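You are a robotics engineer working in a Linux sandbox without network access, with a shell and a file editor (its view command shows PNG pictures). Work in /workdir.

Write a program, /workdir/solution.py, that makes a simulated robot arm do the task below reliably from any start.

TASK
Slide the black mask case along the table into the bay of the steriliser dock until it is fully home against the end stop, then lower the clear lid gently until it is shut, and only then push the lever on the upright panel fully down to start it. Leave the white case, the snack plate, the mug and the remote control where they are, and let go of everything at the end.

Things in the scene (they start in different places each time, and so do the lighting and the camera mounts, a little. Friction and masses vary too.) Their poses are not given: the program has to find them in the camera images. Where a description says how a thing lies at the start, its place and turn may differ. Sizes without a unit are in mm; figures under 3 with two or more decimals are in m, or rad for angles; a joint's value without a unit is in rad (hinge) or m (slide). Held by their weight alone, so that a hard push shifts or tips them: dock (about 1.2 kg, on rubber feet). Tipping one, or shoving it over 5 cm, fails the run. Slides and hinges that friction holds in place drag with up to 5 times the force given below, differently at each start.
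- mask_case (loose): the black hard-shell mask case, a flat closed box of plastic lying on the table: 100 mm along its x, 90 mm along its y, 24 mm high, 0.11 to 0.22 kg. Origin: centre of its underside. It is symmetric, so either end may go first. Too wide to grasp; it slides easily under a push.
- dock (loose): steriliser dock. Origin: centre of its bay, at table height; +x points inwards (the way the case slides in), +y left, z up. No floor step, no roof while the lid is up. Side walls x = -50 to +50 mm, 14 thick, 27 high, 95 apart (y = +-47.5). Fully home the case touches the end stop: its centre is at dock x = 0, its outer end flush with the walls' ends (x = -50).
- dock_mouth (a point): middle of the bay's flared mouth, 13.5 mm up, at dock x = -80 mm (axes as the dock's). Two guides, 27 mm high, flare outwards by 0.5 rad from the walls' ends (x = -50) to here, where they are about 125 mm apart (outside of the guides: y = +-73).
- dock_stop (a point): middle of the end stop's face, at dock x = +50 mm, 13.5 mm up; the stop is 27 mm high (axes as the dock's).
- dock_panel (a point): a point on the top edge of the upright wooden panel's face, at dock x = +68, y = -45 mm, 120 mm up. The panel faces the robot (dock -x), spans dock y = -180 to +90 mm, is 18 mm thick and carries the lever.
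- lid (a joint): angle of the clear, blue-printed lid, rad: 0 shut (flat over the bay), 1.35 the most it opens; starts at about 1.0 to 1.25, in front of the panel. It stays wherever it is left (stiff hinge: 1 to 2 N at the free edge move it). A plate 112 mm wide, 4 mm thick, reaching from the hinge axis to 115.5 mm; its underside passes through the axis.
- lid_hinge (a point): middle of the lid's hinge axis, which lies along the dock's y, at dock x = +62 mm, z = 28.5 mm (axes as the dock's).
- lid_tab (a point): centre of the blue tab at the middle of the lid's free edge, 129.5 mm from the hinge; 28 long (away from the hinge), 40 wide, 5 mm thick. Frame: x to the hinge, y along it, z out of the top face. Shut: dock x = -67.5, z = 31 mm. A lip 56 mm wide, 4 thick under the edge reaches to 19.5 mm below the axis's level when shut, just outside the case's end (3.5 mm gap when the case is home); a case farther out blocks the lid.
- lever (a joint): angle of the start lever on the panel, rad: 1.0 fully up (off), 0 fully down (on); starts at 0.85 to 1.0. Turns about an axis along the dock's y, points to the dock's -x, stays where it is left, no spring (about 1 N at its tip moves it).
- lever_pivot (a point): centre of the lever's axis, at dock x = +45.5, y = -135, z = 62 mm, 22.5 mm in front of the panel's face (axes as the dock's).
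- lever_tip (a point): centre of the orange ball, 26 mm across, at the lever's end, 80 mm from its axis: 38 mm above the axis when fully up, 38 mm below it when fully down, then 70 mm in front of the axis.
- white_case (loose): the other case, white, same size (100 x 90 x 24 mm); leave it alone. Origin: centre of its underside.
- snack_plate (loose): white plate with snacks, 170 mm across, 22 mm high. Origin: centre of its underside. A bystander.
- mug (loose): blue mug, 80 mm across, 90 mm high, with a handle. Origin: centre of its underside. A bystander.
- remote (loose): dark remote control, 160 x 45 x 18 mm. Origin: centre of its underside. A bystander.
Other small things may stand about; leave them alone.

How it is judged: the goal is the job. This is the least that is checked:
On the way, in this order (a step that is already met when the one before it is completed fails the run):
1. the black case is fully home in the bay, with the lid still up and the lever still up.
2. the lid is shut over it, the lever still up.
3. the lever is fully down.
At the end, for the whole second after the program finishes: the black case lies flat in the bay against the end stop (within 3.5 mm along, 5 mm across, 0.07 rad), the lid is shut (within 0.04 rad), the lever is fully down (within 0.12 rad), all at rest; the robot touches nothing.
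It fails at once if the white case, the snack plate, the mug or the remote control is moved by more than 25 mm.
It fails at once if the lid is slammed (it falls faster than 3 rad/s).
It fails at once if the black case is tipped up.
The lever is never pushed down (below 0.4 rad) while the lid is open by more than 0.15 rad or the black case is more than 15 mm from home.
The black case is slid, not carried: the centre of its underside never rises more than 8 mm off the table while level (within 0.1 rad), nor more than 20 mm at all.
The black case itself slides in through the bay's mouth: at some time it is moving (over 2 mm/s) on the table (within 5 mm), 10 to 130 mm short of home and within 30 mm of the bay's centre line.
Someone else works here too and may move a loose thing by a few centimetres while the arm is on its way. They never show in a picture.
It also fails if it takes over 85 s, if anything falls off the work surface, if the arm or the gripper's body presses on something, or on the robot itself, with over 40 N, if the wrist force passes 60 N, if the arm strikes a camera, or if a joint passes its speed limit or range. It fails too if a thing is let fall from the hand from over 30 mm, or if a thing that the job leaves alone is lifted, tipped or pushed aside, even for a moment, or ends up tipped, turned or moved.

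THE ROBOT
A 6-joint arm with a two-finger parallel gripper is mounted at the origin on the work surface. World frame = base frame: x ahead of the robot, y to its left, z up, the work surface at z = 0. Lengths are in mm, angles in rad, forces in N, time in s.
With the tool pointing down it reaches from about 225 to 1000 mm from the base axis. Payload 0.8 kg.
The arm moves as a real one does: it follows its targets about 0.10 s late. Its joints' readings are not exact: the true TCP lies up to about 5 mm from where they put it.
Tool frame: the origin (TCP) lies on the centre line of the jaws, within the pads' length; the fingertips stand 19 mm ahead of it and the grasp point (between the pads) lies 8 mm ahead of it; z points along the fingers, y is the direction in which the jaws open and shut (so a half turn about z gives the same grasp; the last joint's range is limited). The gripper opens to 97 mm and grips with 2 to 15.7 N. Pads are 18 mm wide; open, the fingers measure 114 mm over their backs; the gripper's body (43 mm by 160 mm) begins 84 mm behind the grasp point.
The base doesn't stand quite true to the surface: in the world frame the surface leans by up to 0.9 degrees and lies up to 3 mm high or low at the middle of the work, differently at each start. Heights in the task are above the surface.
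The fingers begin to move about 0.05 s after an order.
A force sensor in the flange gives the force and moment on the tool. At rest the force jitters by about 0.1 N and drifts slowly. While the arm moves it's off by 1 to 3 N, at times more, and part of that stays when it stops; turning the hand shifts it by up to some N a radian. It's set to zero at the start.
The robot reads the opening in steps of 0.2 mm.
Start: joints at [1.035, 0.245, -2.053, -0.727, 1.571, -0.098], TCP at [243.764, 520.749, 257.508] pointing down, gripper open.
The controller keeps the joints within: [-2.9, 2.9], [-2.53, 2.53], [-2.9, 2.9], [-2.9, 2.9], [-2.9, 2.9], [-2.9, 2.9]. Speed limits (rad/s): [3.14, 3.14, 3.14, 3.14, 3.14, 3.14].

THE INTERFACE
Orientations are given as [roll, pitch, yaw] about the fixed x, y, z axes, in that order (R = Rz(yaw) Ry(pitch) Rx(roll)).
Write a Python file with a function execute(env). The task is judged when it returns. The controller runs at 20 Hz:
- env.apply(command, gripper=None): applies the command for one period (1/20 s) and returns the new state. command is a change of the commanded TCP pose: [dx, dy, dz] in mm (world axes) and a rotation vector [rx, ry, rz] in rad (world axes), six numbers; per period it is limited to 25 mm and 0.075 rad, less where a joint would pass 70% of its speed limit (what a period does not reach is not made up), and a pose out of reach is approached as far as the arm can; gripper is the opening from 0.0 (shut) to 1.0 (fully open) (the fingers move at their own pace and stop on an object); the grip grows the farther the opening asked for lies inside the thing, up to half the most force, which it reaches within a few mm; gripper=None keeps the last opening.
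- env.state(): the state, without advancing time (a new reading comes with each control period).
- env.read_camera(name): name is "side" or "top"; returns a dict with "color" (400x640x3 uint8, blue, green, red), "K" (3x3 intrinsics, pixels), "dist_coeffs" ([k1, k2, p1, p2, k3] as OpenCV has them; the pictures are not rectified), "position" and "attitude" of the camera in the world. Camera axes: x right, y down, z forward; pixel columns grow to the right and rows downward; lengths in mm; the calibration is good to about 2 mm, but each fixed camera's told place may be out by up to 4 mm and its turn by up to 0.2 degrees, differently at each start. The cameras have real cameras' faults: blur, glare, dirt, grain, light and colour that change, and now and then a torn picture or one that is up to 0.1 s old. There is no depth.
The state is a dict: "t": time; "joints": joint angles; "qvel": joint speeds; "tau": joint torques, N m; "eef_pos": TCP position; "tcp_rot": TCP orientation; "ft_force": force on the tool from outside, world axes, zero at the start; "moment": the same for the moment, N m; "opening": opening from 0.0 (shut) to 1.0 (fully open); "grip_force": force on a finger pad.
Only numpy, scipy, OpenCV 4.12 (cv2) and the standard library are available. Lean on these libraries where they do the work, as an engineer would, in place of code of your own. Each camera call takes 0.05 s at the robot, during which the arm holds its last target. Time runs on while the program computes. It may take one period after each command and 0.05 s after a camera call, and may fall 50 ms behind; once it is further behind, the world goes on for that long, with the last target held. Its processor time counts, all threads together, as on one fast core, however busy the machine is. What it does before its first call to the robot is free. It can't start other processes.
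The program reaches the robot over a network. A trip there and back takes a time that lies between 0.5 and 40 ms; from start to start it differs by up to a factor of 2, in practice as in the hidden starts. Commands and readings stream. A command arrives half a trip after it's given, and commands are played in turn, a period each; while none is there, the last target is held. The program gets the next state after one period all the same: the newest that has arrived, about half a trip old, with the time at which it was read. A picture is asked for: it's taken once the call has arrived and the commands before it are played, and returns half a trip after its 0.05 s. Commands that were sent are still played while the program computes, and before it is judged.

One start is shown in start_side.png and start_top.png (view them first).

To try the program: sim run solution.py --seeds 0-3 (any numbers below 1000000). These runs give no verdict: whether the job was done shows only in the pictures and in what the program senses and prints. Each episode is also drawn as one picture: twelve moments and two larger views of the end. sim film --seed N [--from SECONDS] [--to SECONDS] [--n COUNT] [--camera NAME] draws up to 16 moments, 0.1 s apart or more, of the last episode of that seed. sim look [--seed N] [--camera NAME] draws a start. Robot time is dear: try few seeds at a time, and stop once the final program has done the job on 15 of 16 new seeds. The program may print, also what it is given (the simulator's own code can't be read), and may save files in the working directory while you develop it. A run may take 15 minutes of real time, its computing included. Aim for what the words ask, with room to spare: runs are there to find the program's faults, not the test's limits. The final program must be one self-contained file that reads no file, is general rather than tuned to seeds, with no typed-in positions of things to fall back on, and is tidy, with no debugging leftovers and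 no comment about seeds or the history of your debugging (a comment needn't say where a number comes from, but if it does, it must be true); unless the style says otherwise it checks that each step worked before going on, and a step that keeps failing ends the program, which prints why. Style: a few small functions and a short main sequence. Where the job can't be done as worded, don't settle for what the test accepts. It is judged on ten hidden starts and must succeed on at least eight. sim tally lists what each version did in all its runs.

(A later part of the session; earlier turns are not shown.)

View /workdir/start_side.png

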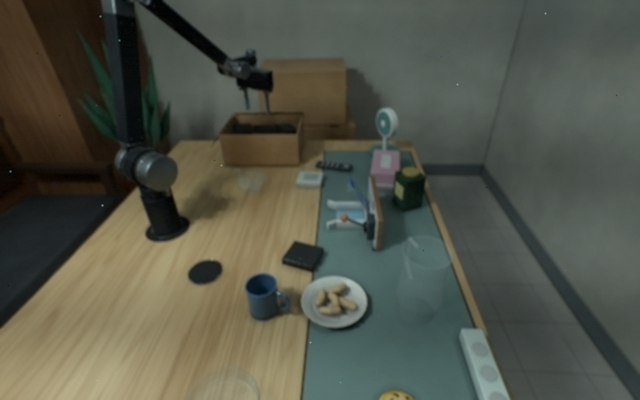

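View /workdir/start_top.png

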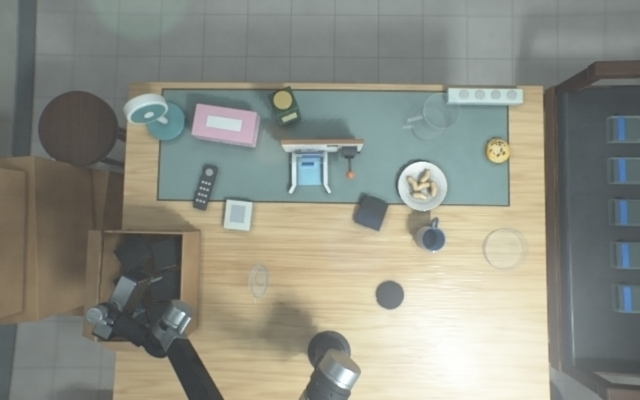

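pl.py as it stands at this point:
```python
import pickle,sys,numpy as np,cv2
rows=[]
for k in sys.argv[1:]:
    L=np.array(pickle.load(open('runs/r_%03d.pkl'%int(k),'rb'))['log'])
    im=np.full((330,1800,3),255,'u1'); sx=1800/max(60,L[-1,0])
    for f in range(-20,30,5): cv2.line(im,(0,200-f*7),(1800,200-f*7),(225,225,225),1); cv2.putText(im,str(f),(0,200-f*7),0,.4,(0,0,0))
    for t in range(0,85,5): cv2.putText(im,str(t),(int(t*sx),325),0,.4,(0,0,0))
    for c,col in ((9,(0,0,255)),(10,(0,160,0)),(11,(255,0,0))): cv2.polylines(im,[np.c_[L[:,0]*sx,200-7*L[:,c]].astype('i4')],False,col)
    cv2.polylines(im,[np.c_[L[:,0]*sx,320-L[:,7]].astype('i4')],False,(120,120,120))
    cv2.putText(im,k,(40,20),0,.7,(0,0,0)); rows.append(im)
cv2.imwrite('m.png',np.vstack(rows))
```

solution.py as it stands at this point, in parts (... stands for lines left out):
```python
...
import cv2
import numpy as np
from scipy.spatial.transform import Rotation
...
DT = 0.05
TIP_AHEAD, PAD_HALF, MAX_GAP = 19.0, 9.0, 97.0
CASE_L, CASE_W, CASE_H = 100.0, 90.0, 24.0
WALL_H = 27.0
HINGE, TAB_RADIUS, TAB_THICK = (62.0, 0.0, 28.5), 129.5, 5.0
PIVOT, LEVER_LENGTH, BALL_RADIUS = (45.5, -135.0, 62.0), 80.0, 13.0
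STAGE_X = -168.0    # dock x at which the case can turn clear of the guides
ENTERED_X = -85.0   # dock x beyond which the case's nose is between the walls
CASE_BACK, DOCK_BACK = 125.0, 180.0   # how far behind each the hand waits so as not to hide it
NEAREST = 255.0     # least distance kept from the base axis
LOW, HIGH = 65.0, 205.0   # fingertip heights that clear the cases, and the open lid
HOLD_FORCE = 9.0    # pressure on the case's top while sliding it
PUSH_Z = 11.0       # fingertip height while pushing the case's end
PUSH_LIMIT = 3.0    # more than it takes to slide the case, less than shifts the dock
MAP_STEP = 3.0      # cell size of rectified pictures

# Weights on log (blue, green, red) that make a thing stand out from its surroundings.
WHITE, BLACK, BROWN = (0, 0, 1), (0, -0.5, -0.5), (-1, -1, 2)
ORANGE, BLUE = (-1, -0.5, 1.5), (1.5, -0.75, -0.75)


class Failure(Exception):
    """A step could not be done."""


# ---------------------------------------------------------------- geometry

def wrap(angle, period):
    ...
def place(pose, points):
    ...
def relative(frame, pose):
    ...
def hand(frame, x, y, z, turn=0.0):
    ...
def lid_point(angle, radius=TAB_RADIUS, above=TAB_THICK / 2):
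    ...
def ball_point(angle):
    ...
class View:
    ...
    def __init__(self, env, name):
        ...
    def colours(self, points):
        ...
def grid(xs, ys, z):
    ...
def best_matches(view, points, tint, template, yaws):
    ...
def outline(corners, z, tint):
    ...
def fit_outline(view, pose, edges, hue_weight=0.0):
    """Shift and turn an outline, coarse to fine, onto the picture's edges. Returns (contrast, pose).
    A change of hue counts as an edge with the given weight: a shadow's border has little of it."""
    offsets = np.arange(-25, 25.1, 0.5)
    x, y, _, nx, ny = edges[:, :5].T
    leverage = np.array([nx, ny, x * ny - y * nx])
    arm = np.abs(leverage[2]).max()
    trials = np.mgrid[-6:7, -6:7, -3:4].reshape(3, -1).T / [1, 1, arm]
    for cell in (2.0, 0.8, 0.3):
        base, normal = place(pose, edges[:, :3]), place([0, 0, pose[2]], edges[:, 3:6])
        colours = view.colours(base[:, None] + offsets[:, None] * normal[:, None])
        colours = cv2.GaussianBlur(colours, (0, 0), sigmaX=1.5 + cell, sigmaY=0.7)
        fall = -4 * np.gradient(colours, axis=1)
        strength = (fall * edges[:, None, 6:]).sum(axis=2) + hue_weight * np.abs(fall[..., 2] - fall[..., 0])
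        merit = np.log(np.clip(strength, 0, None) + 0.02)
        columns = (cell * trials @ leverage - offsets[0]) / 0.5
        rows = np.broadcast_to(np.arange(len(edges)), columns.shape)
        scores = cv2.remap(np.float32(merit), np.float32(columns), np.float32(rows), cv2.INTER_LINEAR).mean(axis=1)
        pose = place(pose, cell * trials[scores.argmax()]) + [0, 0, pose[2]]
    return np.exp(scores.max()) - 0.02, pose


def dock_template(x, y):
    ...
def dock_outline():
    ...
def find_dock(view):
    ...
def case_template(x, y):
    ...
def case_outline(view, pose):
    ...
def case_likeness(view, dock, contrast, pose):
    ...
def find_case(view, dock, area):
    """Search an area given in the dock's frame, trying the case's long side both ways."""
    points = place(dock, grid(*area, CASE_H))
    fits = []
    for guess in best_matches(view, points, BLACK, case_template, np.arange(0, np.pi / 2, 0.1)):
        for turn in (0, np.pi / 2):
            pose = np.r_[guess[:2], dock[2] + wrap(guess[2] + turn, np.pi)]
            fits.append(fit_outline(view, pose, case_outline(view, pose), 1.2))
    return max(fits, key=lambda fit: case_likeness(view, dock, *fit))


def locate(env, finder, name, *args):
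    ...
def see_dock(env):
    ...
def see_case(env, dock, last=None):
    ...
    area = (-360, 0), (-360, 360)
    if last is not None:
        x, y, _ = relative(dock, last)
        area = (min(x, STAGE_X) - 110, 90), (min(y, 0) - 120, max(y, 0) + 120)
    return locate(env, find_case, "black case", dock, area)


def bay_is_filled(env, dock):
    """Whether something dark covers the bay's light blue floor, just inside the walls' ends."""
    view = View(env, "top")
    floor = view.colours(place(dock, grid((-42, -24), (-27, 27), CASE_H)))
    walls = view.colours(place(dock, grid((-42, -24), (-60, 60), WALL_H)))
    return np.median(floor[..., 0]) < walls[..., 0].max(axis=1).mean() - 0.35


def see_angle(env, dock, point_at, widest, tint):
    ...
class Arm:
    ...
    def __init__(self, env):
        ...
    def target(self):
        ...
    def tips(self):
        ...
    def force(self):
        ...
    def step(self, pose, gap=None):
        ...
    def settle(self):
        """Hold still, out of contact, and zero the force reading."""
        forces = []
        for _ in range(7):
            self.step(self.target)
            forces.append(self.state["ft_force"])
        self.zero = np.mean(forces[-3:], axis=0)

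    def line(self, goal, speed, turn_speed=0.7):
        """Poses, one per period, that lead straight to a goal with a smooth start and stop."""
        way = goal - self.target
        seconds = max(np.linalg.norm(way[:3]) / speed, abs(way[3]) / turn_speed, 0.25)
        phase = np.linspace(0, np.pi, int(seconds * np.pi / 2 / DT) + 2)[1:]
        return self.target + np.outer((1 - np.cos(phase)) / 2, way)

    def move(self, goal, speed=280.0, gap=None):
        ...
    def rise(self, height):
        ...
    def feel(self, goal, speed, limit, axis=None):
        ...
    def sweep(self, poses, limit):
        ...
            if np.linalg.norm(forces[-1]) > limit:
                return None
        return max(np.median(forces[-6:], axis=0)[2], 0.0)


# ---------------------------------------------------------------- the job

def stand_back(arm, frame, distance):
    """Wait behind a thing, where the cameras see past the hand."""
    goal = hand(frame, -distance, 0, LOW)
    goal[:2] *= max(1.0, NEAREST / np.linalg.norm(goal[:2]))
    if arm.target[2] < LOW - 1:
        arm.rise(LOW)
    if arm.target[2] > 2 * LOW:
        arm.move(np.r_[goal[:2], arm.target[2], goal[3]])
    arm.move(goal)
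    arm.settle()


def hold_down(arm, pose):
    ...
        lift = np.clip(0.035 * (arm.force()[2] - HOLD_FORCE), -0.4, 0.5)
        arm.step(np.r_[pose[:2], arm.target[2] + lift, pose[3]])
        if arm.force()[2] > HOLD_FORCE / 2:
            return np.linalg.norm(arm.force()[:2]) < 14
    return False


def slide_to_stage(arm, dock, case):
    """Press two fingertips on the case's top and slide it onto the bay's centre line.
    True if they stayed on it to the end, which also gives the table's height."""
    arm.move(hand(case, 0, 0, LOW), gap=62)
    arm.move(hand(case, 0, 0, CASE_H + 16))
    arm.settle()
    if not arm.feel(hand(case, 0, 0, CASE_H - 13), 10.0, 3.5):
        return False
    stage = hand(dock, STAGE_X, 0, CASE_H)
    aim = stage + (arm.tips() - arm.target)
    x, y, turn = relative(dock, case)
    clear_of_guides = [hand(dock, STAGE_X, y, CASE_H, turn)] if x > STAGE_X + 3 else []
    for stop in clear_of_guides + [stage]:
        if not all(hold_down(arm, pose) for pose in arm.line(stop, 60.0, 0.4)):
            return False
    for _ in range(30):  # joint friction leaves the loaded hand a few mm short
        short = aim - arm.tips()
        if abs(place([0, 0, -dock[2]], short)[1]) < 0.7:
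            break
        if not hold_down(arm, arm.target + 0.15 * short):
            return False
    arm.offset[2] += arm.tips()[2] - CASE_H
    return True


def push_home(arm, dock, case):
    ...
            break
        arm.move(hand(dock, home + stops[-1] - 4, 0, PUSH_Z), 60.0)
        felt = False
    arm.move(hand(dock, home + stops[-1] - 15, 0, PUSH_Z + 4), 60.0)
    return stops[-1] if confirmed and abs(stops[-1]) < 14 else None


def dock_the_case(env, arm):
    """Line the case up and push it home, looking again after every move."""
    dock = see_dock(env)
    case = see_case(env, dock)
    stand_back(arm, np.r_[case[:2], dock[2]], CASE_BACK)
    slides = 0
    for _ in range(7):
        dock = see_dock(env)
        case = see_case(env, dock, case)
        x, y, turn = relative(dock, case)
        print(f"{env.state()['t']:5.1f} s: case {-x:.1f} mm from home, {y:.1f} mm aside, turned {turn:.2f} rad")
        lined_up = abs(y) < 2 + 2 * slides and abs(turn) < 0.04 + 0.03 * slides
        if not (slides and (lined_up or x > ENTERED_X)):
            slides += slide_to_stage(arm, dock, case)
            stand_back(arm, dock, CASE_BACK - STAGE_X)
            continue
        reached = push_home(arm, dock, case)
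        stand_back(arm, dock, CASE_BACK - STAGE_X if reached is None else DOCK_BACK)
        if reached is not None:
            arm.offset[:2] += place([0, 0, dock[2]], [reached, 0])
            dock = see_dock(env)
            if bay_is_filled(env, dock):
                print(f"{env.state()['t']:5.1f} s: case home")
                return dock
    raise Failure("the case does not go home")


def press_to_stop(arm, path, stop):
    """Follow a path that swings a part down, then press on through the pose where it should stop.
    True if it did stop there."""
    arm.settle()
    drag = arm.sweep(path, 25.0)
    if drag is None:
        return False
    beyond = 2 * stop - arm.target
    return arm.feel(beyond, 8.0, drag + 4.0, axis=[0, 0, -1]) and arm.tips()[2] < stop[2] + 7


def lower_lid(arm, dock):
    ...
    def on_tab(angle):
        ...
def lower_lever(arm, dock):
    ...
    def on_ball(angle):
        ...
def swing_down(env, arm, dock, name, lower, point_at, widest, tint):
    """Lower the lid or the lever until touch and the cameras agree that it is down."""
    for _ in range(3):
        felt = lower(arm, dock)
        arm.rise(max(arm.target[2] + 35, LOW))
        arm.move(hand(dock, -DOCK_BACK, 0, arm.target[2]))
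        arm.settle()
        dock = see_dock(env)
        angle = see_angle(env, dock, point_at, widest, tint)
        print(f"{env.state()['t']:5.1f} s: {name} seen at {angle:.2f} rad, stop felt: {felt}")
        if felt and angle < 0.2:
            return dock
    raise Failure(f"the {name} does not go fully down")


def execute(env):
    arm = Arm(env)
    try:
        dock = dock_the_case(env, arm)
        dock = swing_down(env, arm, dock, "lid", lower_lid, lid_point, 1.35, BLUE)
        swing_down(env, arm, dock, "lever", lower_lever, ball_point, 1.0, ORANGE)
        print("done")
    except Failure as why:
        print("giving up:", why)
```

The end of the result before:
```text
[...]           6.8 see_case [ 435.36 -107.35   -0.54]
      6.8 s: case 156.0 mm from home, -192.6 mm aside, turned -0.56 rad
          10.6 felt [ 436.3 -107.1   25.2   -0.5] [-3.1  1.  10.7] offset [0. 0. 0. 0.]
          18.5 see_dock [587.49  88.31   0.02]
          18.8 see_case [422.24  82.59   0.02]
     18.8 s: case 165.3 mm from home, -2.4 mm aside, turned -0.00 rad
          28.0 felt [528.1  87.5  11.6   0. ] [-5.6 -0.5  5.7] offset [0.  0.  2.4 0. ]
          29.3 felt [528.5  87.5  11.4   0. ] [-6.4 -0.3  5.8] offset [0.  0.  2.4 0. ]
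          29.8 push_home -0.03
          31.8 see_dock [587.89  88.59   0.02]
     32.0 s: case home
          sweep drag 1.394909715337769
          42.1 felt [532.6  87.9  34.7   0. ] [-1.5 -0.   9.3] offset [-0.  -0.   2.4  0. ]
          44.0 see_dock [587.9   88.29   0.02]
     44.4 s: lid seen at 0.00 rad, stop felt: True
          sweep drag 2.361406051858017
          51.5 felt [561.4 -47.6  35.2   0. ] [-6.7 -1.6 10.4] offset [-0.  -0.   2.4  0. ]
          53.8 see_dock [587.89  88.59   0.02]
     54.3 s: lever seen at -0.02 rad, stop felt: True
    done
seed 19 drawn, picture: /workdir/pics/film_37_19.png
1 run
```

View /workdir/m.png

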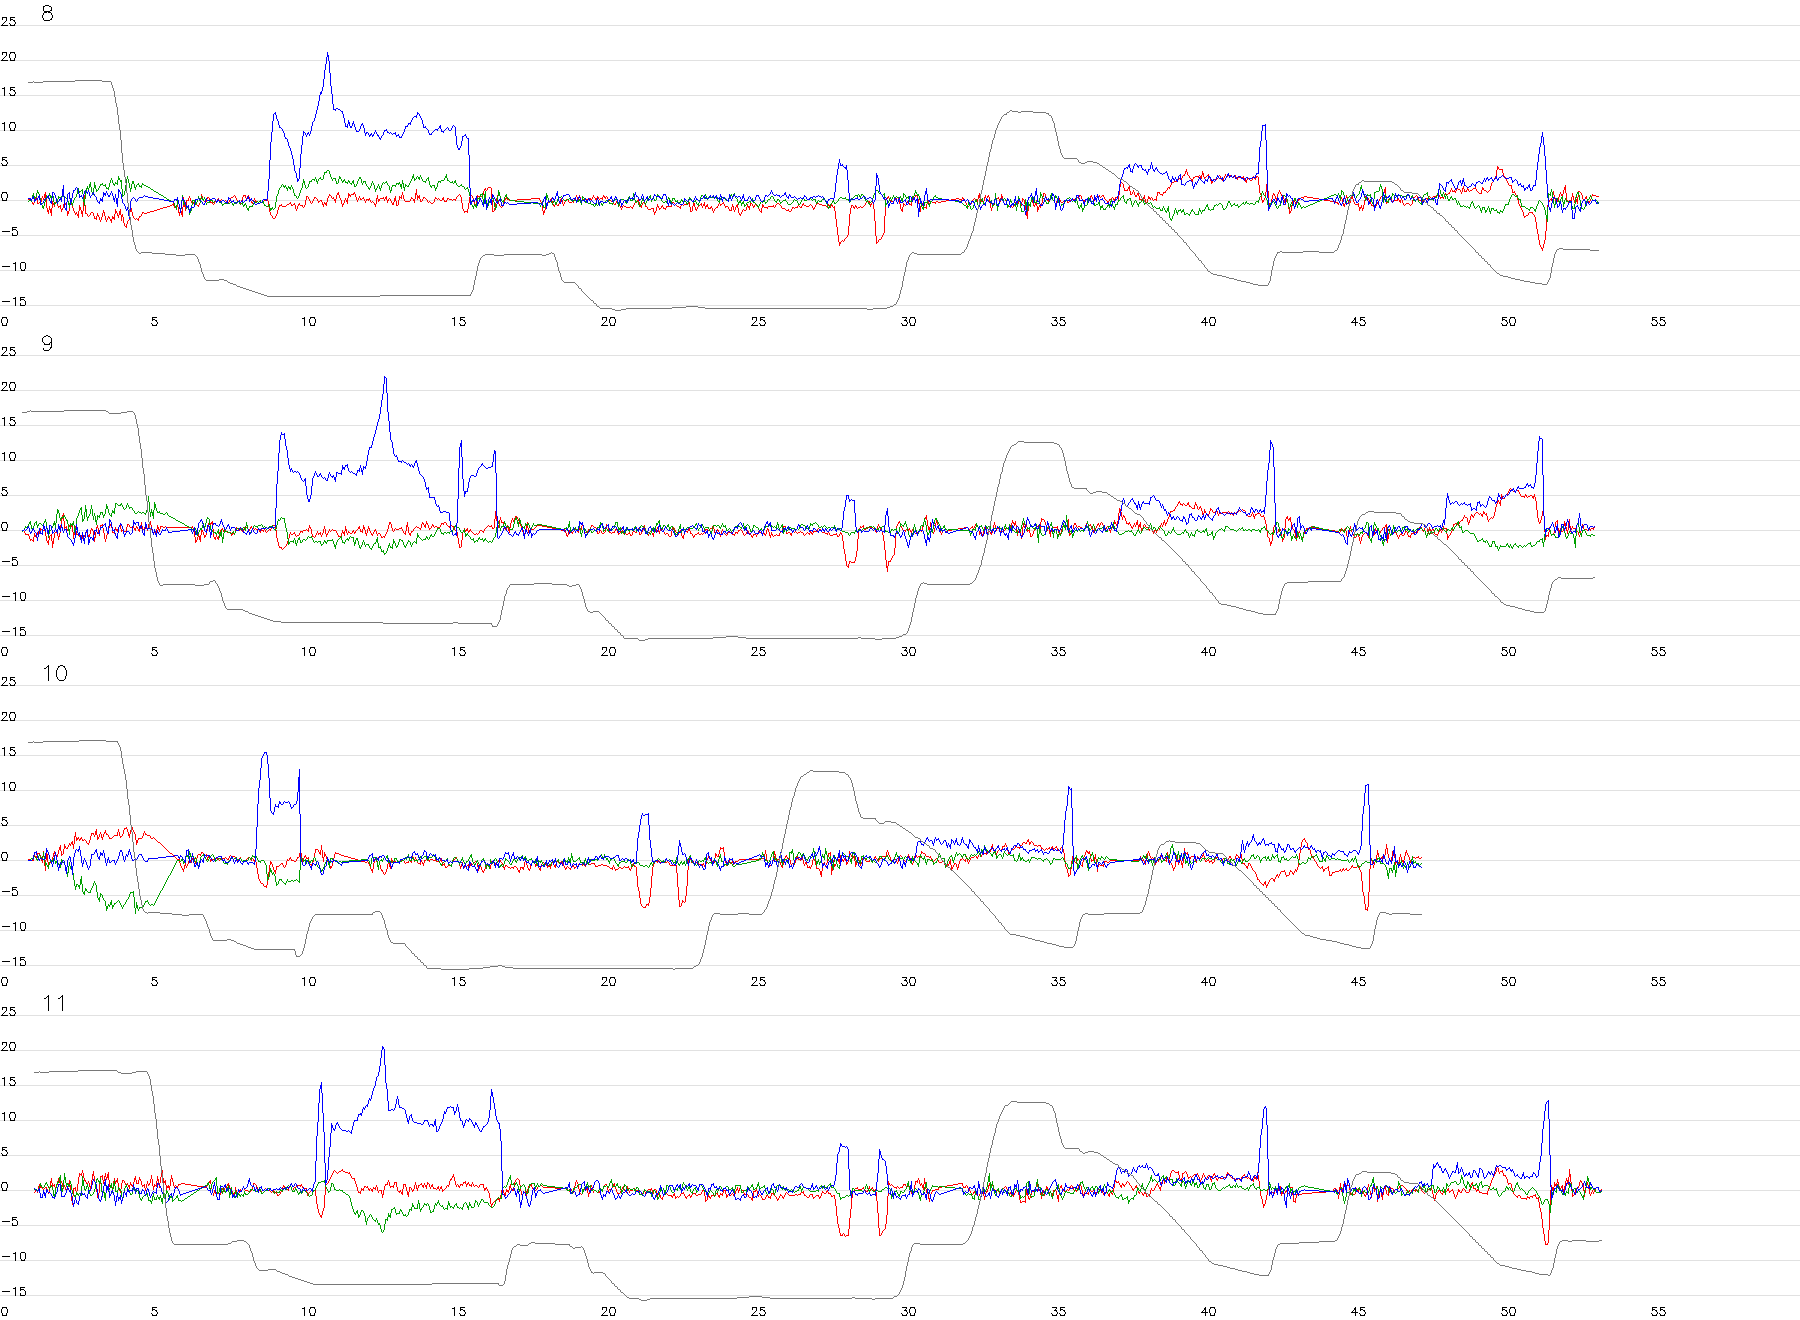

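```bash
cd /workdir; python3 - <<'E'
s=open('solution.py').read()
def rep(a,b):
    global s
    assert a in s,a
    s=s.replace(a,b)
rep('''def bay_is_filled(''','''def has_moved(before, after, case):
    """Whether the case's outline has shifted or faded between two views from the same camera."""
    edges = case_outline(before, case)
    contrast, pose = fit_outline(before, case, edges, HUE_WEIGHT)
    contrast_now, pose_now = fit_outline(after, pose, edges, HUE_WEIGHT)
    return np.linalg.norm((pose_now - pose)[:2]) > 7 or contrast_now < 0.55 * contrast


def bay_is_filled(''')
rep("case_outline(view, pose), 1.2)","case_outline(view, pose), HUE_WEIGHT)")
rep("ORANGE, BLUE = (-1, -0.5, 1.5), (1.5, -0.75, -0.75)\n","ORANGE, BLUE = (-1, -0.5, 1.5), (1.5, -0.75, -0.75)\nHUE_WEIGHT = 1.2    # how much a change of hue counts in the case's outline\n")
rep('''def slide_to_stage(arm, dock, case):
    """Press two fingertips on the case's top and slide it onto the bay's centre line.
    True if they stayed on it to the end, which also gives the table's height."""
    arm.move(hand(case, 0, 0, LOW), gap=62)
    arm.move(hand(case, 0, 0, CASE_H + 16))
    arm.settle()
    if not arm.feel(hand(case, 0, 0, CASE_H - 13), 10.0, 3.5):
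        return False
''','''def touch_top(env, arm, case, watch):
    """Set two fingertips on the case. The hand hides it from above, so if asked to watch,
    the side camera checks that nobody moved it meanwhile."""
    before = View(env, "side") if watch else None
    arm.move(hand(case, 0, 0, LOW), gap=62)
    arm.move(hand(case, 0, 0, CASE_H + 16))
    arm.settle()
    touched = arm.feel(hand(case, 0, 0, CASE_H - 13), 10.0, 3.0)
    return touched and not (watch and has_moved(before, View(env, "side"), case))


def slide_to_stage(arm, dock, case):
    """Slide the case, under the fingertips, onto the bay's centre line.
    True if they stayed on it to the end, which also gives the table's height."""
''')
a=s.index('def dock_the_case'); b=s.index('def press_to_stop')
s=s[:a]+'''def dock_the_case(env, arm):
    """Line the case up and push it home, looking again after every move."""
    dock = see_dock(env)
    case = see_case(env, dock)
    stand_back(arm, np.r_[case[:2], dock[2]], CASE_BACK)
    slides = 0
    for attempt in range(7):
        dock = see_dock(env)
        case = see_case(env, dock, case)
        x, y, turn = relative(dock, case)
        report(env, f"case {-x:.1f} mm from home, {y:.1f} mm aside, turned {turn:.2f} rad")
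        slack = min(slides, 3)
        lined_up = abs(y) < 2 + 2 * slack and abs(turn) < 0.04 + 0.03 * slack
        if slides and (lined_up or x > ENTERED_X):
            reached = push_home(arm, dock, case)
            if reached is not None:
                stand_back(arm, dock, DOCK_BACK)
                seen = see_dock(env)
                if bay_is_filled(env, seen):
                    arm.offset[:2] += place([0, 0, dock[2]], [reached, 0])
                    report(env, "case home")
                    return seen
        elif touch_top(env, arm, case, watch=attempt == 0):
            slides += slide_to_stage(arm, dock, case)
        stand_back(arm, dock, CASE_BACK - STAGE_X)
    raise Failure("the case does not go home")


'''+s[b:]
rep('''print(f"{env.state()['t']:5.1f} s: {name} seen at {angle:.2f} rad, stop felt: {felt}")''','''report(env, f"{name} seen at {angle:.2f} rad, stop felt: {felt}")''')
rep('''def stand_back(''','''def report(env, text):
    print(f"{env.state()['t']:5.1f} s: {text}")


def stand_back(''')
rep('print("done")','report(env, "done")'); rep('print("giving up:", why)','report(env, f"giving up: {why}")')
open('solution.py','w').write(s)
E
cat >> dbg_tail.py <<'E'

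_hm=has_moved
def has_moved(b,a,case):
    e=case_outline(b,case); c,p=fit_outline(b,case,e,HUE_WEIGHT); c1,p1=fit_outline(a,p,e,HUE_WEIGHT)
    print('      side check',round(c,3),round(c1,3),(p-case).round(2),(p1-p).round(2)); return _hm(b,a,case)
E
cat > inj.py <<'E'

_ph=push_home; _ss=slide_to_stage; _sc=see_case; N={'s':0,'c':0}
def slide_to_stage(arm,dock,case):
    N['s']+=1
    if N['s']==1: dock=np.r_[place(dock,[0,OFF]),dock[2]+TURN]
    return _ss(arm,dock,case)
def see_case(env,dock,last=None):
    N['c']+=1; c=_sc(env,dock,last)
    if N['c']==3: print('      TRUE',relative(dock,c)); return np.r_[place(dock,[relative(dock,c)[0],0]),dock[2]]
    return c
E
(cat solution.py dbg_tail.py inj.py; echo "OFF=10;TURN=0") > dbg.py; sim run dbg.py --seeds 13
(cat solution.py dbg_tail.py inj.py; echo "OFF=-28;TURN=0") > dbg.py; sim run dbg.py --seeds 16; python3 pl.py 12 13
```

View /workdir/m.png

```text
seed 13: ran (51.44 s, 2.19 s of it while the program computed)
  peaks (forces smoothed over 0.04 s; joint_speed as a share of its limit): {'wrist_N': 32.12, 'joint_speed': 0.58}; upsets: ['mask_case was moved 32 mm at 3.3 s']
  printed:
          0.6 see_dock [623.11  29.79  -0.01]
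          1.0 see_case [425.37  26.62   0.39]
          5.7 see_dock [623.21  29.81  -0.01]
          6.0 see_case [408.39  -0.68   0.38]
      6.0 s: case 214.6 mm from home, -32.0 mm aside, turned 0.39 rad
          9.4 felt [409.6  -0.1  27.7   0.4] [-3.1  0.1 12.8] offset [0. 0. 0. 0.]
          side check 0.118 0.1 [-8.55  7.34  0.  ] [ 3.37 -0.91  0.  ]
          14.1 see_dock [623.21  29.81  -0.01]
          TRUE [-171.19851529    6.21493194   -0.00992676]
          14.4 see_case [452.01  30.99  -0.01]
     14.4 s: case 171.2 mm from home, 0.0 mm aside, turned 0.00 rad
          23.4 felt [561.9  30.7  11.6  -0. ] [-5.  -1.2  3.6] offset [0.  0.  3.8 0. ]
          24.7 felt [562.5  30.7  11.5  -0. ] [-5.9 -0.7  2.9] offset [0.  0.  3.8 0. ]
          25.2 push_home -1.73
          27.2 see_dock [623.71  29.8   -0.01]
     27.4 s: case home
          sweep drag 1.868690924111421
          37.7 felt [567.7  30.9  33.   -0. ] [-1.3  0.   8.2] offset [-1.7  0.   3.8  0. ]
          39.5 see_dock [623.5   29.9   -0.01]
     39.9 s: lid seen at 0.02 rad, stop felt: True
          sweep drag 2.678924180304711
          47.3 felt [ 593.9 -105.    33.1   -0. ] [-7.6 -1.8 10.3] offset [-1.7  0.   3.8  0. ]
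          49.7 see_dock [623.8   29.9   -0.01]
     50.1 s: lever seen at 0.06 rad, stop felt: True
     50.1 s: done
seed 13 drawn, picture: /workdir/pics/film_38_13.png
1 run
seed 16: ran (65.9 s, 2.51 s of it while the program computed)
  peaks (forces smoothed over 0.04 s; joint_speed as a share of its limit): {'wrist_N': 17.87, 'joint_speed': 0.57}; upsets: ['mask_case was moved 20 mm at 4.0 s']
  printed:
          0.7 see_dock [606.23 -51.83   0.04]
          1.0 see_case [412.71 -93.62  -0.02]
          6.3 see_dock [606.23 -51.83   0.04]
          6.6 see_case [432.33 -97.81  -0.03]
      6.6 s: case 175.6 mm from home, -39.1 mm aside, turned -0.07 rad
          9.6 felt [433.5 -97.9  30.6  -0. ] [-1.8  1.3  7.9] offset [0. 0. 0. 0.]
          side check 0.089 0.077 [-0.48  0.82  0.02] [1.21 2.25 0.06]
          12.7 see_dock [606.23 -51.83   0.04]
          TRUE [-166.12689626  -29.24352082    0.00963846]
          13.1 see_case [440.23 -58.32   0.04]
     13.1 s: case 166.1 mm from home, -0.0 mm aside, turned 0.00 rad
          17.4 felt [424.2 -58.1  11.6   0. ] [-4.4  1.7  3.5] offset [0.  0.  6.4 0. ]
          18.0 push_home None
          19.9 see_dock [606.88 -51.95   0.04]
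          20.2 see_case [479.88 -95.67  -0.16]
     20.2 s: case 128.7 mm from home, -38.3 mm aside, turned -0.20 rad
          23.8 felt [480.7 -95.6  24.2  -0.2] [-4.5  2.3 12.4] offset [0.  0.  6.4 0. ]
          28.1 see_dock [606.88 -51.95   0.04]
          28.4 see_case [438.68 -58.79  -0.02]
     28.4 s: case 168.3 mm from home, 0.2 mm aside, turned -0.06 rad
          37.9 felt [549.9 -54.   11.7   0. ] [-6.2 -1.2  5.1] offset [0.  0.  6.3 0. ]
          39.3 felt [550.4 -54.   11.5   0. ] [-6.9  0.9  4.4] offset [0.  0.  6.3 0. ]
          39.8 push_home 2.48
          41.8 see_dock [607.67 -52.21   0.04]
     42.0 s: case home
          sweep drag 0.11847461297646894
          52.3 felt [552.  -54.1  33.8   0. ] [-2.7  0.1  6.8] offset [2.5 0.1 6.3 0. ]
          54.1 see_dock [607.47 -52.18   0.04]
     54.6 s: lid seen at 0.02 rad, stop felt: True
          sweep drag 1.9118896019689982
          61.8 felt [ 584.8 -188.4   34.3    0. ] [-6.   0.9  9.1] offset [2.5 0.1 6.3 0. ]
          64.2 see_dock [607.47 -52.18   0.04]
     64.6 s: lever seen at 0.02 rad, stop felt: True
     64.6 s: done
seed 16 drawn, picture: /workdir/pics/film_39_16.png
1 run
```

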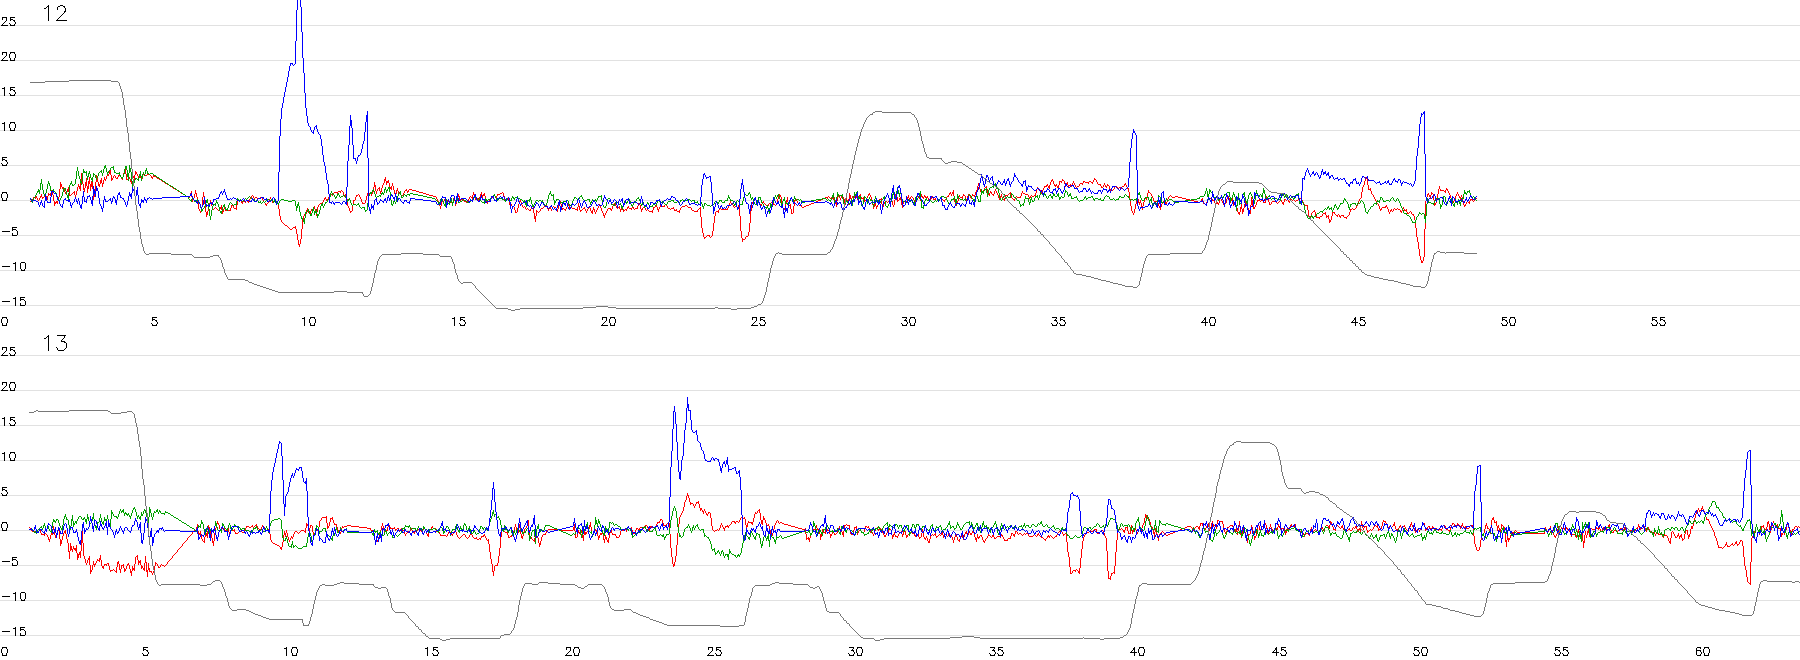

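```bash
cd /workdir; python3 - <<'E'
s=open('solution.py').read()
def rep(a,b):
    global s
    assert a in s,a
    s=s.replace(a,b)
rep('''    arm.move(hand(case, 0, 0, CASE_H + 16))
    arm.settle()
    touched = arm.feel(hand(case, 0, 0, CASE_H - 13), 10.0, 3.0)
    return touched and not (watch and has_moved(before, View(env, "side"), case))
''','''    arm.move(hand(case, 0, 0, CASE_H + 15))
    arm.settle()
    if watch and has_moved(before, View(env, "side"), case):
        return False
    return arm.feel(hand(case, 0, 0, CASE_H - 13), 7.0, 3.0)
''')
rep("def line(self, goal, speed, turn_speed=0.7):","def line(self, goal, speed, turn_speed=0.7, least_time=0.25):")
rep("abs(way[3]) / turn_speed, 0.25)","abs(way[3]) / turn_speed, least_time)")
rep("arm.line(stop, 60.0, 0.4)","arm.line(stop, 55.0, 0.4, 1.2)")
rep("stand_back(arm, dock, CASE_BACK - STAGE_X)","stand_back(arm, dock, CASE_BACK - min(x, STAGE_X))")
rep('''        dock = see_dock(env)
        angle = see_angle''','''        before, dock = dock, see_dock(env)
        angle = see_angle''')
rep('''report(env, f"{name} seen at {angle:.2f} rad, stop felt: {felt}")''','''shift = relative(before, dock)[0]
        report(env, f"{name} seen at {angle:.2f} rad, stop felt: {felt}, dock shifted {shift:.1f} mm")''')
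rep("    arm = np.abs(leverage[2]).max()\n","")
rep("/ [1, 1, arm]","/ [1, 1, np.abs(leverage[2]).max()]")
open('solution.py','w').write(s)
E
sed -n 1,45p solution.py; sed -n '/^# ---.* motion/,$p' solution.py; sim run solution.py --seeds 100-103
```

```text
"""Slide the black case into the steriliser dock, shut the lid, push the lever down.

The case is lined up with the bay by sliding it under two fingertips, then pushed home from behind.
A thing's pose is (x, y, yaw); a hand pose is (x, y, z, yaw) of the fingertips, pointing down.
Units: mm, rad, N, s.
"""
import cv2
import numpy as np
from scipy.spatial.transform import Rotation

cv2.setNumThreads(1)

DT = 0.05
TIP_AHEAD, PAD_HALF, MAX_GAP = 19.0, 9.0, 97.0
CASE_L, CASE_W, CASE_H = 100.0, 90.0, 24.0
WALL_H = 27.0
HINGE, TAB_RADIUS, TAB_THICK = (62.0, 0.0, 28.5), 129.5, 5.0
PIVOT, LEVER_LENGTH, BALL_RADIUS = (45.5, -135.0, 62.0), 80.0, 13.0

STAGE_X = -168.0    # dock x at which the case can turn clear of the guides
ENTERED_X = -85.0   # dock x beyond which the case's nose is between the walls
CASE_BACK, DOCK_BACK = 125.0, 180.0   # how far behind each the hand waits so as not to hide it
NEAREST = 255.0     # least distance kept from the base axis
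LOW, HIGH = 65.0, 205.0   # fingertip heights that clear the cases, and the open lid
HOLD_FORCE = 9.0    # pressure on the case's top while sliding it
PUSH_Z = 11.0       # fingertip height while pushing the case's end
PUSH_LIMIT = 3.0    # more than it takes to slide the case, less than shifts the dock
MAP_STEP = 3.0      # cell size of rectified pictures

# Weights on log (blue, green, red) that make a thing stand out from its surroundings.
WHITE, BLACK, BROWN = (0, 0, 1), (0, -0.5, -0.5), (-1, -1, 2)
ORANGE, BLUE = (-1, -0.5, 1.5), (1.5, -0.75, -0.75)
HUE_WEIGHT = 1.2    # how much a change of hue counts in the case's outline


class Failure(Exception):
    """A step could not be done."""


# ---------------------------------------------------------------- geometry

def wrap(angle, period):
    return (angle + period / 2) % period - period / 2


# ---------------------------------------------------------------- motion

class Arm:
    """Streams hand poses. Goals are in camera terms; `offset` is what touch has added to that."""

    def __init__(self, env):
        self.env, self.state = env, env.state()
        self.offset, self.zero = np.zeros(4), np.zeros(3)
        self.sent = self.tips()
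        self.rot = Rotation.from_euler("xyz", self.state["tcp_rot"])

    @property
    def target(self):
        return self.sent - self.offset

    def tips(self):
        ahead = Rotation.from_euler("xyz", self.state["tcp_rot"]).apply([0, 0, TIP_AHEAD])
        return np.r_[self.state["eef_pos"] + ahead, self.state["tcp_rot"][2]] - self.offset

    def force(self):
        return self.state["ft_force"] - self.zero

    def step(self, pose, gap=None):
        pose = pose + self.offset
        rot = Rotation.from_euler("xyz", [np.pi, 0, pose[3]])
        command = np.r_[(pose - self.sent)[:3], (rot * self.rot.inv()).as_rotvec()]
        self.state = self.env.apply(command, gripper=None if gap is None else gap / MAX_GAP)
        self.sent, self.rot = pose, rot

    def settle(self):
        """Hold still, out of contact, and zero the force reading."""
        forces = []
        for _ in range(7):
            self.step(self.target)
            forces.append(self.state["ft_force"])
        self.zero = np.mean(forces[-3:], axis=0)

    def line(self, goal, speed, turn_speed=0.7, least_time=0.25):
        """Poses, one per period, that lead straight to a goal with a smooth start and stop."""
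        way = goal - self.target
        seconds = max(np.linalg.norm(way[:3]) / speed, abs(way[3]) / turn_speed, least_time)
        phase = np.linspace(0, np.pi, int(seconds * np.pi / 2 / DT) + 2)[1:]
        return self.target + np.outer((1 - np.cos(phase)) / 2, way)

    def move(self, goal, speed=280.0, gap=None):
        for pose in self.line(goal, speed):
            self.step(pose, gap)

    def rise(self, height):
        self.move(np.r_[self.target[:2], height, self.target[3]], 150.0)

    def feel(self, goal, speed, limit, axis=None):
        """Move steadily towards a goal. True if stopped by a force above the limit, twice running,
        against the axis (by default the direction of travel)."""
        start, way = self.target, goal - self.target
        length = np.linalg.norm(way[:3])
        axis = axis if axis is not None else way[:3] / length
        opposing = [0.0]
        for share in np.linspace(0, 1, int(length / speed / DT) + 2)[1:]:
            self.step(start + share * way)
            opposing.append(-self.force() @ axis)
            if min(opposing[-2:]) > limit:
                return True
        return False

    def sweep(self, poses, limit):
        """Follow a path in contact; returns the upward force met near its end, None if blocked."""
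        forces = []
        for pose in poses:
            self.step(pose)
            forces.append(self.force())
            if np.linalg.norm(forces[-1]) > limit:
                return None
        return max(np.median(forces[-6:], axis=0)[2], 0.0)


# ---------------------------------------------------------------- the job

def report(env, text):
    print(f"{env.state()['t']:5.1f} s: {text}")


def stand_back(arm, frame, distance):
    """Wait behind a thing, where the cameras see past the hand."""
    goal = hand(frame, -distance, 0, LOW)
    goal[:2] *= max(1.0, NEAREST / np.linalg.norm(goal[:2]))
    if arm.target[2] < LOW - 1:
        arm.rise(LOW)
    if arm.target[2] > 2 * LOW:
        arm.move(np.r_[goal[:2], arm.target[2], goal[3]])
    arm.move(goal)
    arm.settle()


def hold_down(arm, pose):
    """Go to a pose while regulating the pressure on the case, waiting if it has dropped.
    False if contact is lost or the case runs into something."""
    for _ in range(20):
        lift = np.clip(0.035 * (arm.force()[2] - HOLD_FORCE), -0.4, 0.5)
        arm.step(np.r_[pose[:2], arm.target[2] + lift, pose[3]])
        if arm.force()[2] > HOLD_FORCE / 2:
            return np.linalg.norm(arm.force()[:2]) < 14
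    return False


def touch_top(env, arm, case, watch):
    """Set two fingertips on the case. The hand hides it from above, so if asked to watch,
    the side camera checks that nobody moved it meanwhile."""
    before = View(env, "side") if watch else None
    arm.move(hand(case, 0, 0, LOW), gap=62)
    arm.move(hand(case, 0, 0, CASE_H + 15))
    arm.settle()
    if watch and has_moved(before, View(env, "side"), case):
        return False
    return arm.feel(hand(case, 0, 0, CASE_H - 13), 7.0, 3.0)


def slide_to_stage(arm, dock, case):
    """Slide the case, under the fingertips, onto the bay's centre line.
    True if they stayed on it to the end, which also gives the table's height."""
    stage = hand(dock, STAGE_X, 0, CASE_H)
    aim = stage + (arm.tips() - arm.target)
    x, y, turn = relative(dock, case)
    clear_of_guides = [hand(dock, STAGE_X, y, CASE_H, turn)] if x > STAGE_X + 3 else []
    for stop in clear_of_guides + [stage]:
        if not all(hold_down(arm, pose) for pose in arm.line(stop, 55.0, 0.4, 1.2)):
            return False
    for _ in range(30):  # joint friction leaves the loaded hand a few mm short
        short = aim - arm.tips()
        if abs(place([0, 0, -dock[2]], short)[1]) < 0.7:
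            break
        if not hold_down(arm, arm.target + 0.15 * short):
            return False
    arm.offset[2] += arm.tips()[2] - CASE_H
    return True


def push_home(arm, dock, case):
    """Push the case's end along the bay. Returns how far past the expected place the end stop
    was felt, or None unless it was felt twice, at the same plausible place."""
    x, y, _ = relative(dock, case)
    home = -CASE_L / 2 - PAD_HALF
    start = home + x - 22
    arm.move(hand(dock, start, y, LOW), gap=24)
    arm.move(hand(dock, start, y, CASE_H + 12))
    arm.settle()
    if arm.feel(hand(dock, start, y, PUSH_Z), 30.0, 6.0):
        return None
    arm.settle()
    felt = arm.feel(hand(dock, home - 13, 0, PUSH_Z), 35.0, PUSH_LIMIT)
    stops = [np.inf]
    for _ in range(4):
        felt = felt or arm.feel(hand(dock, home + 15, 0, PUSH_Z), 8.0, PUSH_LIMIT)
        stops.append(relative(dock, arm.tips()[[0, 1, 3]])[0] - home)
        confirmed = felt and abs(stops[-1] - stops[-2]) < 1.5
        if confirmed or not felt or stops[-1] < -30:
            break
        arm.move(hand(dock, home + stops[-1] - 4, 0, PUSH_Z), 60.0)
        felt = False
    arm.move(hand(dock, home + stops[-1] - 15, 0, PUSH_Z + 4), 60.0)
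    return stops[-1] if confirmed and abs(stops[-1]) < 14 else None


def dock_the_case(env, arm):
    """Line the case up and push it home, looking again after every move."""
    dock = see_dock(env)
    case = see_case(env, dock)
    stand_back(arm, np.r_[case[:2], dock[2]], CASE_BACK)
    slides = 0
    for attempt in range(7):
        dock = see_dock(env)
        case = see_case(env, dock, case)
        x, y, turn = relative(dock, case)
        report(env, f"case {-x:.1f} mm from home, {y:.1f} mm aside, turned {turn:.2f} rad")
        slack = min(slides, 3)
        lined_up = abs(y) < 2 + 2 * slack and abs(turn) < 0.04 + 0.03 * slack
        if slides and (lined_up or x > ENTERED_X):
            reached = push_home(arm, dock, case)
            if reached is not None:
                stand_back(arm, dock, DOCK_BACK)
                seen = see_dock(env)
                if bay_is_filled(env, seen):
                    arm.offset[:2] += place([0, 0, dock[2]], [reached, 0])
                    report(env, "case home")
                    return seen
        elif touch_top(env, arm, case, watch=attempt == 0):
            slides += slide_to_stage(arm, dock, case)
        stand_back(arm, dock, CASE_BACK - min(x, STAGE_X))
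    raise Failure("the case does not go home")


def press_to_stop(arm, path, stop):
    """Follow a path that swings a part down, then press on through the pose where it should stop.
    True if it did stop there."""
    arm.settle()
    drag = arm.sweep(path, 25.0)
    if drag is None:
        return False
    beyond = 2 * stop - arm.target
    return arm.feel(beyond, 8.0, drag + 4.0, axis=[0, 0, -1]) and arm.tips()[2] < stop[2] + 7


def lower_lid(arm, dock):
    """Reach behind the tab and draw it down. The fingertips first slip towards the hinge, so that
    their friction holds the dock down, then away from it, so as not to push the dock off the case."""
    def on_tab(angle):
        radius = np.interp(angle, [0, 0.1, 0.75, 1.25], [127.0, 124.0, 122.0, 133.0])
        return hand(dock, *lid_point(angle, radius, TAB_THICK) + [PAD_HALF, 0, 0])

    path = [on_tab(angle) for angle in np.linspace(1.45, 0.1, 90)]
    arm.rise(HIGH)
    arm.move(np.r_[path[0][:2], HIGH, dock[2]], gap=8)
    arm.move(path[0], 120.0)
    return press_to_stop(arm, path, on_tab(0))


def lower_lever(arm, dock):
    """Cradle the top of the ball between the fingertips and follow it down, letting it roll under them."""
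    def on_ball(angle):
        return hand(dock, *ball_point(angle) + [10 * angle - 4.5, 0, BALL_RADIUS - 2])

    path = [on_ball(angle) for angle in np.linspace(1.0, 0.15, 45)]
    path = [path[0] + [0, 0, gap, 0] for gap in np.linspace(14, 1, 10)] + path
    arm.move(np.r_[arm.target[:2], path[0][2] + 10, dock[2]], 150.0, gap=14)
    arm.move(path[0] + [0, 0, 10, 0])
    arm.move(path[0], 120.0)
    return press_to_stop(arm, path, on_ball(0))


def swing_down(env, arm, dock, name, lower, point_at, widest, tint):
    """Lower the lid or the lever until touch and the cameras agree that it is down."""
    for _ in range(3):
        felt = lower(arm, dock)
        arm.rise(max(arm.target[2] + 35, LOW))
        arm.move(hand(dock, -DOCK_BACK, 0, arm.target[2]))
        arm.settle()
        before, dock = dock, see_dock(env)
        angle = see_angle(env, dock, point_at, widest, tint)
        shift = relative(before, dock)[0]
        report(env, f"{name} seen at {angle:.2f} rad, stop felt: {felt}, dock shifted {shift:.1f} mm")
        if felt and angle < 0.2:
            return dock
    raise Failure(f"the {name} does not go fully down")


def execute(env):
    arm = Arm(env)
    try:
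        dock = dock_the_case(env, arm)
        dock = swing_down(env, arm, dock, "lid", lower_lid, lid_point, 1.35, BLUE)
        swing_down(env, arm, dock, "lever", lower_lever, ball_point, 1.0, ORANGE)
        report(env, "done")
    except Failure as why:
        report(env, f"giving up: {why}")
seed 100: ran (52.97 s, 1.89 s of it while the program computed)
  peaks (forces smoothed over 0.04 s; joint_speed as a share of its limit): {'wrist_N': 12.87, 'joint_speed': 0.52}
  printed:
      6.7 s: case 199.3 mm from home, -62.5 mm aside, turned 0.26 rad
     15.4 s: case 160.9 mm from home, -1.1 mm aside, turned -0.03 rad
     28.8 s: case home
     41.5 s: lid seen at 0.00 rad, stop felt: True, dock shifted -0.2 mm
     51.7 s: lever seen at 0.02 rad, stop felt: True, dock shifted -0.0 mm
     51.7 s: done
seed 101: ran (56.24 s, 2.31 s of it while the program computed)
  peaks (forces smoothed over 0.04 s; joint_speed as a share of its limit): {'wrist_N': 18.53, 'joint_speed': 0.43}
  printed:
      6.0 s: case 146.9 mm from home, 169.1 mm aside, turned -0.10 rad
     20.2 s: case 167.7 mm from home, 1.2 mm aside, turned -0.00 rad
     33.4 s: case home
     45.6 s: lid seen at -0.04 rad, stop felt: True, dock shifted -0.3 mm
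     54.9 s: lever seen at -0.02 rad, stop felt: True, dock shifted 0.3 mm
     54.9 s: done
seed 102: ran (53.28 s, 2.33 s of it while the program computed)
  peaks (forces smoothed over 0.04 s; joint_speed as a share of its limit): {'wrist_N': 22.05, 'joint_speed': 0.57}; upsets: ['mask_case was moved 26 mm at 4.5 s']
  printed:
      6.6 s: case 199.3 mm from home, -102.3 mm aside, turned 0.08 rad
     16.6 s: case 169.6 mm from home, -0.7 mm aside, turned 0.01 rad
     29.5 s: case home
     42.0 s: lid seen at -0.06 rad, stop felt: True, dock shifted 0.0 mm
     52.0 s: lever seen at -0.06 rad, stop felt: True, dock shifted 0.0 mm
     52.0 s: done
seed 103: ran (53.72 s, 2.13 s of it while the program computed)
  peaks (forces smoothed over 0.04 s; joint_speed as a share of its limit): {'wrist_N': 18.61, 'joint_speed': 0.42}; upsets: ['mask_case was moved 18 mm at 4.2 s']
  printed:
      6.1 s: case 144.4 mm from home, -20.6 mm aside, turned 0.32 rad
     17.2 s: case 169.3 mm from home, -0.9 mm aside, turned 0.05 rad
     30.6 s: case home
     42.9 s: lid seen at 0.00 rad, stop felt: True, dock shifted 0.0 mm
     52.4 s: lever seen at 0.04 rad, stop felt: True, dock shifted -0.0 mm
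     52.4 s: done
seed 100 drawn, picture: /workdir/pics/film_43_100.png
seed 101 drawn, picture: /workdir/pics/film_43_101.png
seed 102 drawn, picture: /workdir/pics/film_43_102.png
seed 103 drawn, picture: /workdir/pics/film_43_103.png
4 run
```

View /workdir/pics/film_43_101.png

```bash
cd /workdir; sim run solution.py --seeds 104-109
```

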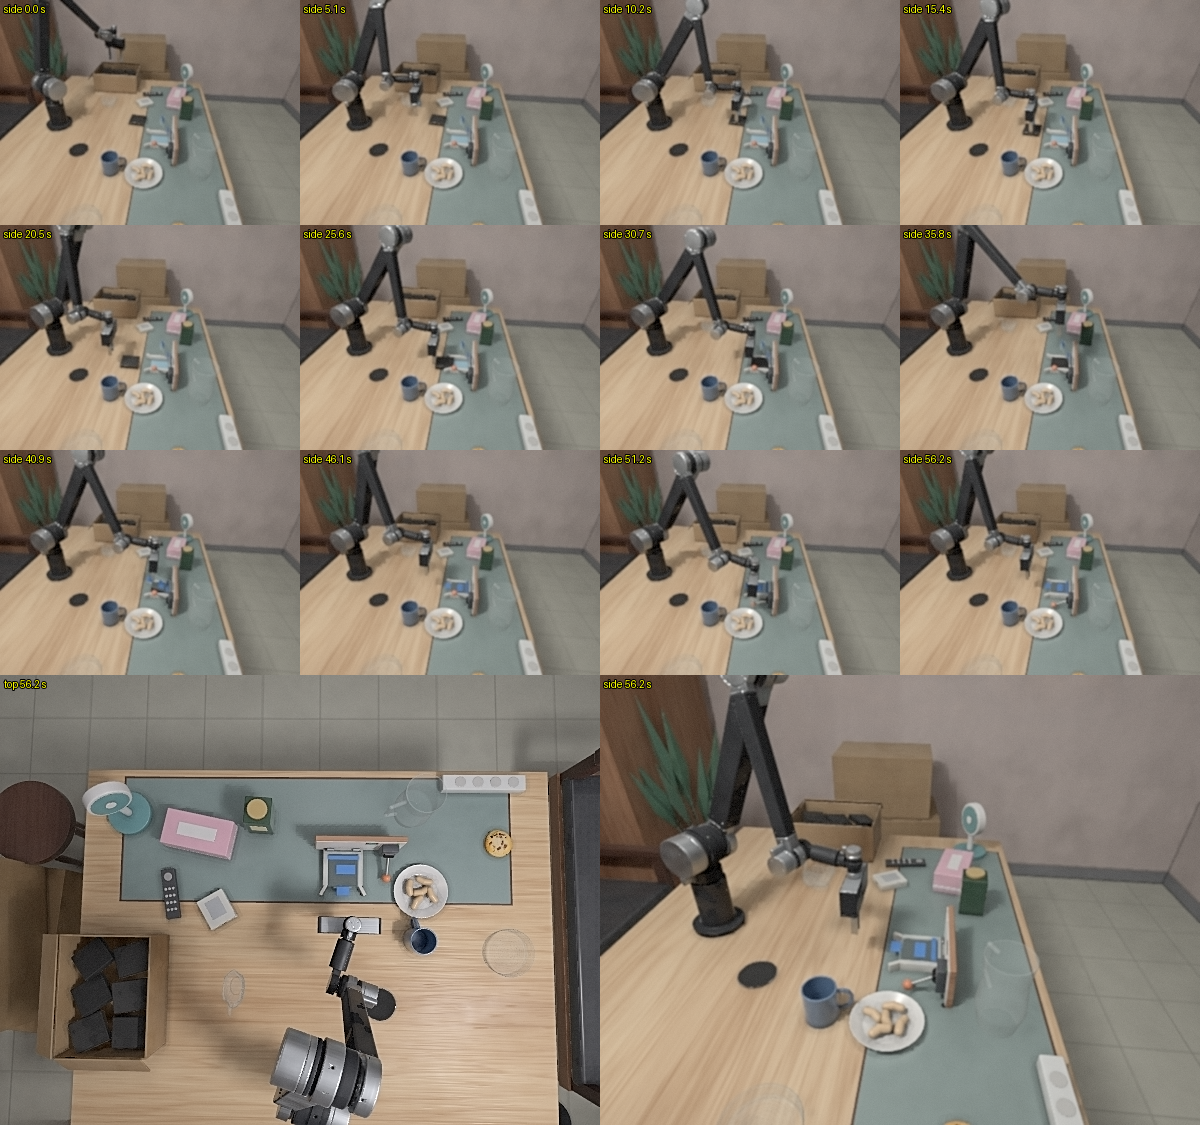

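```text
seed 104: ran (53.28 s, 2.23 s of it while the program computed)
  peaks (forces smoothed over 0.04 s; joint_speed as a share of its limit): {'wrist_N': 14.5, 'joint_speed': 0.58}
  printed:
      6.3 s: case 230.2 mm from home, -2.7 mm aside, turned -0.05 rad
     15.1 s: case 167.6 mm from home, 0.3 mm aside, turned 0.02 rad
     29.0 s: case home
     41.7 s: lid seen at -0.02 rad, stop felt: True, dock shifted 0.0 mm
     52.0 s: lever seen at -0.02 rad, stop felt: True, dock shifted 0.0 mm
     52.0 s: done
seed 105: ran (51.45 s, 2.34 s of it while the program computed)
  peaks (forces smoothed over 0.04 s; joint_speed as a share of its limit): {'wrist_N': 15.95, 'joint_speed': 0.56}; upsets: ['mask_case was moved 29 mm at 4.4 s']
  printed:
      6.2 s: case 168.9 mm from home, 48.3 mm aside, turned -0.06 rad
     14.8 s: case 168.0 mm from home, 0.7 mm aside, turned -0.02 rad
     27.6 s: case home
     40.2 s: lid seen at -0.02 rad, stop felt: True, dock shifted -0.0 mm
     50.1 s: lever seen at 0.02 rad, stop felt: True, dock shifted 0.0 mm
     50.1 s: done
seed 106: ran (55.63 s, 2.45 s of it while the program computed)
  peaks (forces smoothed over 0.04 s; joint_speed as a share of its limit): {'wrist_N': 16.72, 'joint_speed': 0.47}
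  printed:
      6.5 s: case 160.0 mm from home, 6.4 mm aside, turned -0.38 rad
     18.1 s: case 172.7 mm from home, 1.3 mm aside, turned -0.04 rad
     31.8 s: case home
     44.2 s: lid seen at -0.02 rad, stop felt: True, dock shifted 0.0 mm
     54.3 s: lever seen at -0.04 rad, stop felt: True, dock shifted 0.0 mm
     54.3 s: done
seed 107: ran (53.23 s, 2.21 s of it while the program computed)
  peaks (forces smoothed over 0.04 s; joint_speed as a share of its limit): {'wrist_N': 12.1, 'joint_speed': 0.5}
  printed:
      6.6 s: case 190.6 mm from home, -35.5 mm aside, turned -0.49 rad
     16.1 s: case 170.8 mm from home, -0.1 mm aside, turned -0.04 rad
     29.3 s: case home
     41.9 s: lid seen at 0.02 rad, stop felt: True, dock shifted -0.3 mm
     51.9 s: lever seen at 0.06 rad, stop felt: True, dock shifted 0.0 mm
     51.9 s: done
seed 108: ran (51.68 s, 1.57 s of it while the program computed)
  peaks (forces smoothed over 0.04 s; joint_speed as a share of its limit): {'wrist_N': 16.36, 'joint_speed': 0.45}; upsets: ['mask_case was moved 27 mm at 4.3 s']
  printed:
      6.1 s: case 174.4 mm from home, -31.7 mm aside, turned -0.14 rad
     14.5 s: case 179.9 mm from home, 0.3 mm aside, turned 0.00 rad
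     28.2 s: case home
     40.5 s: lid seen at 0.08 rad, stop felt: True, dock shifted -0.6 mm
     50.4 s: lever seen at 0.04 rad, stop felt: True, dock shifted 0.3 mm
     50.4 s: done
seed 109: ran (51.33 s, 2.11 s of it while the program computed)
  peaks (forces smoothed over 0.04 s; joint_speed as a share of its limit): {'wrist_N': 15.54, 'joint_speed': 0.53}
  printed:
      6.2 s: case 192.2 mm from home, 11.9 mm aside, turned -0.07 rad
     14.8 s: case 167.9 mm from home, 1.9 mm aside, turned -0.02 rad
     28.2 s: case home
     40.6 s: lid seen at 0.10 rad, stop felt: True, dock shifted -0.0 mm
     50.0 s: lever seen at 0.16 rad, stop felt: True, dock shifted 0.0 mm
     50.0 s: done
seed 104 drawn, picture: /workdir/pics/film_49_104.png
seed 105 drawn, picture: /workdir/pics/film_49_105.png
seed 106 drawn, picture: /workdir/pics/film_49_106.png
seed 107 drawn, picture: /workdir/pics/film_49_107.png
seed 108 drawn, picture: /workdir/pics/film_49_108.png
seed 109 drawn, picture: /workdir/pics/film_49_109.png
6 run
```

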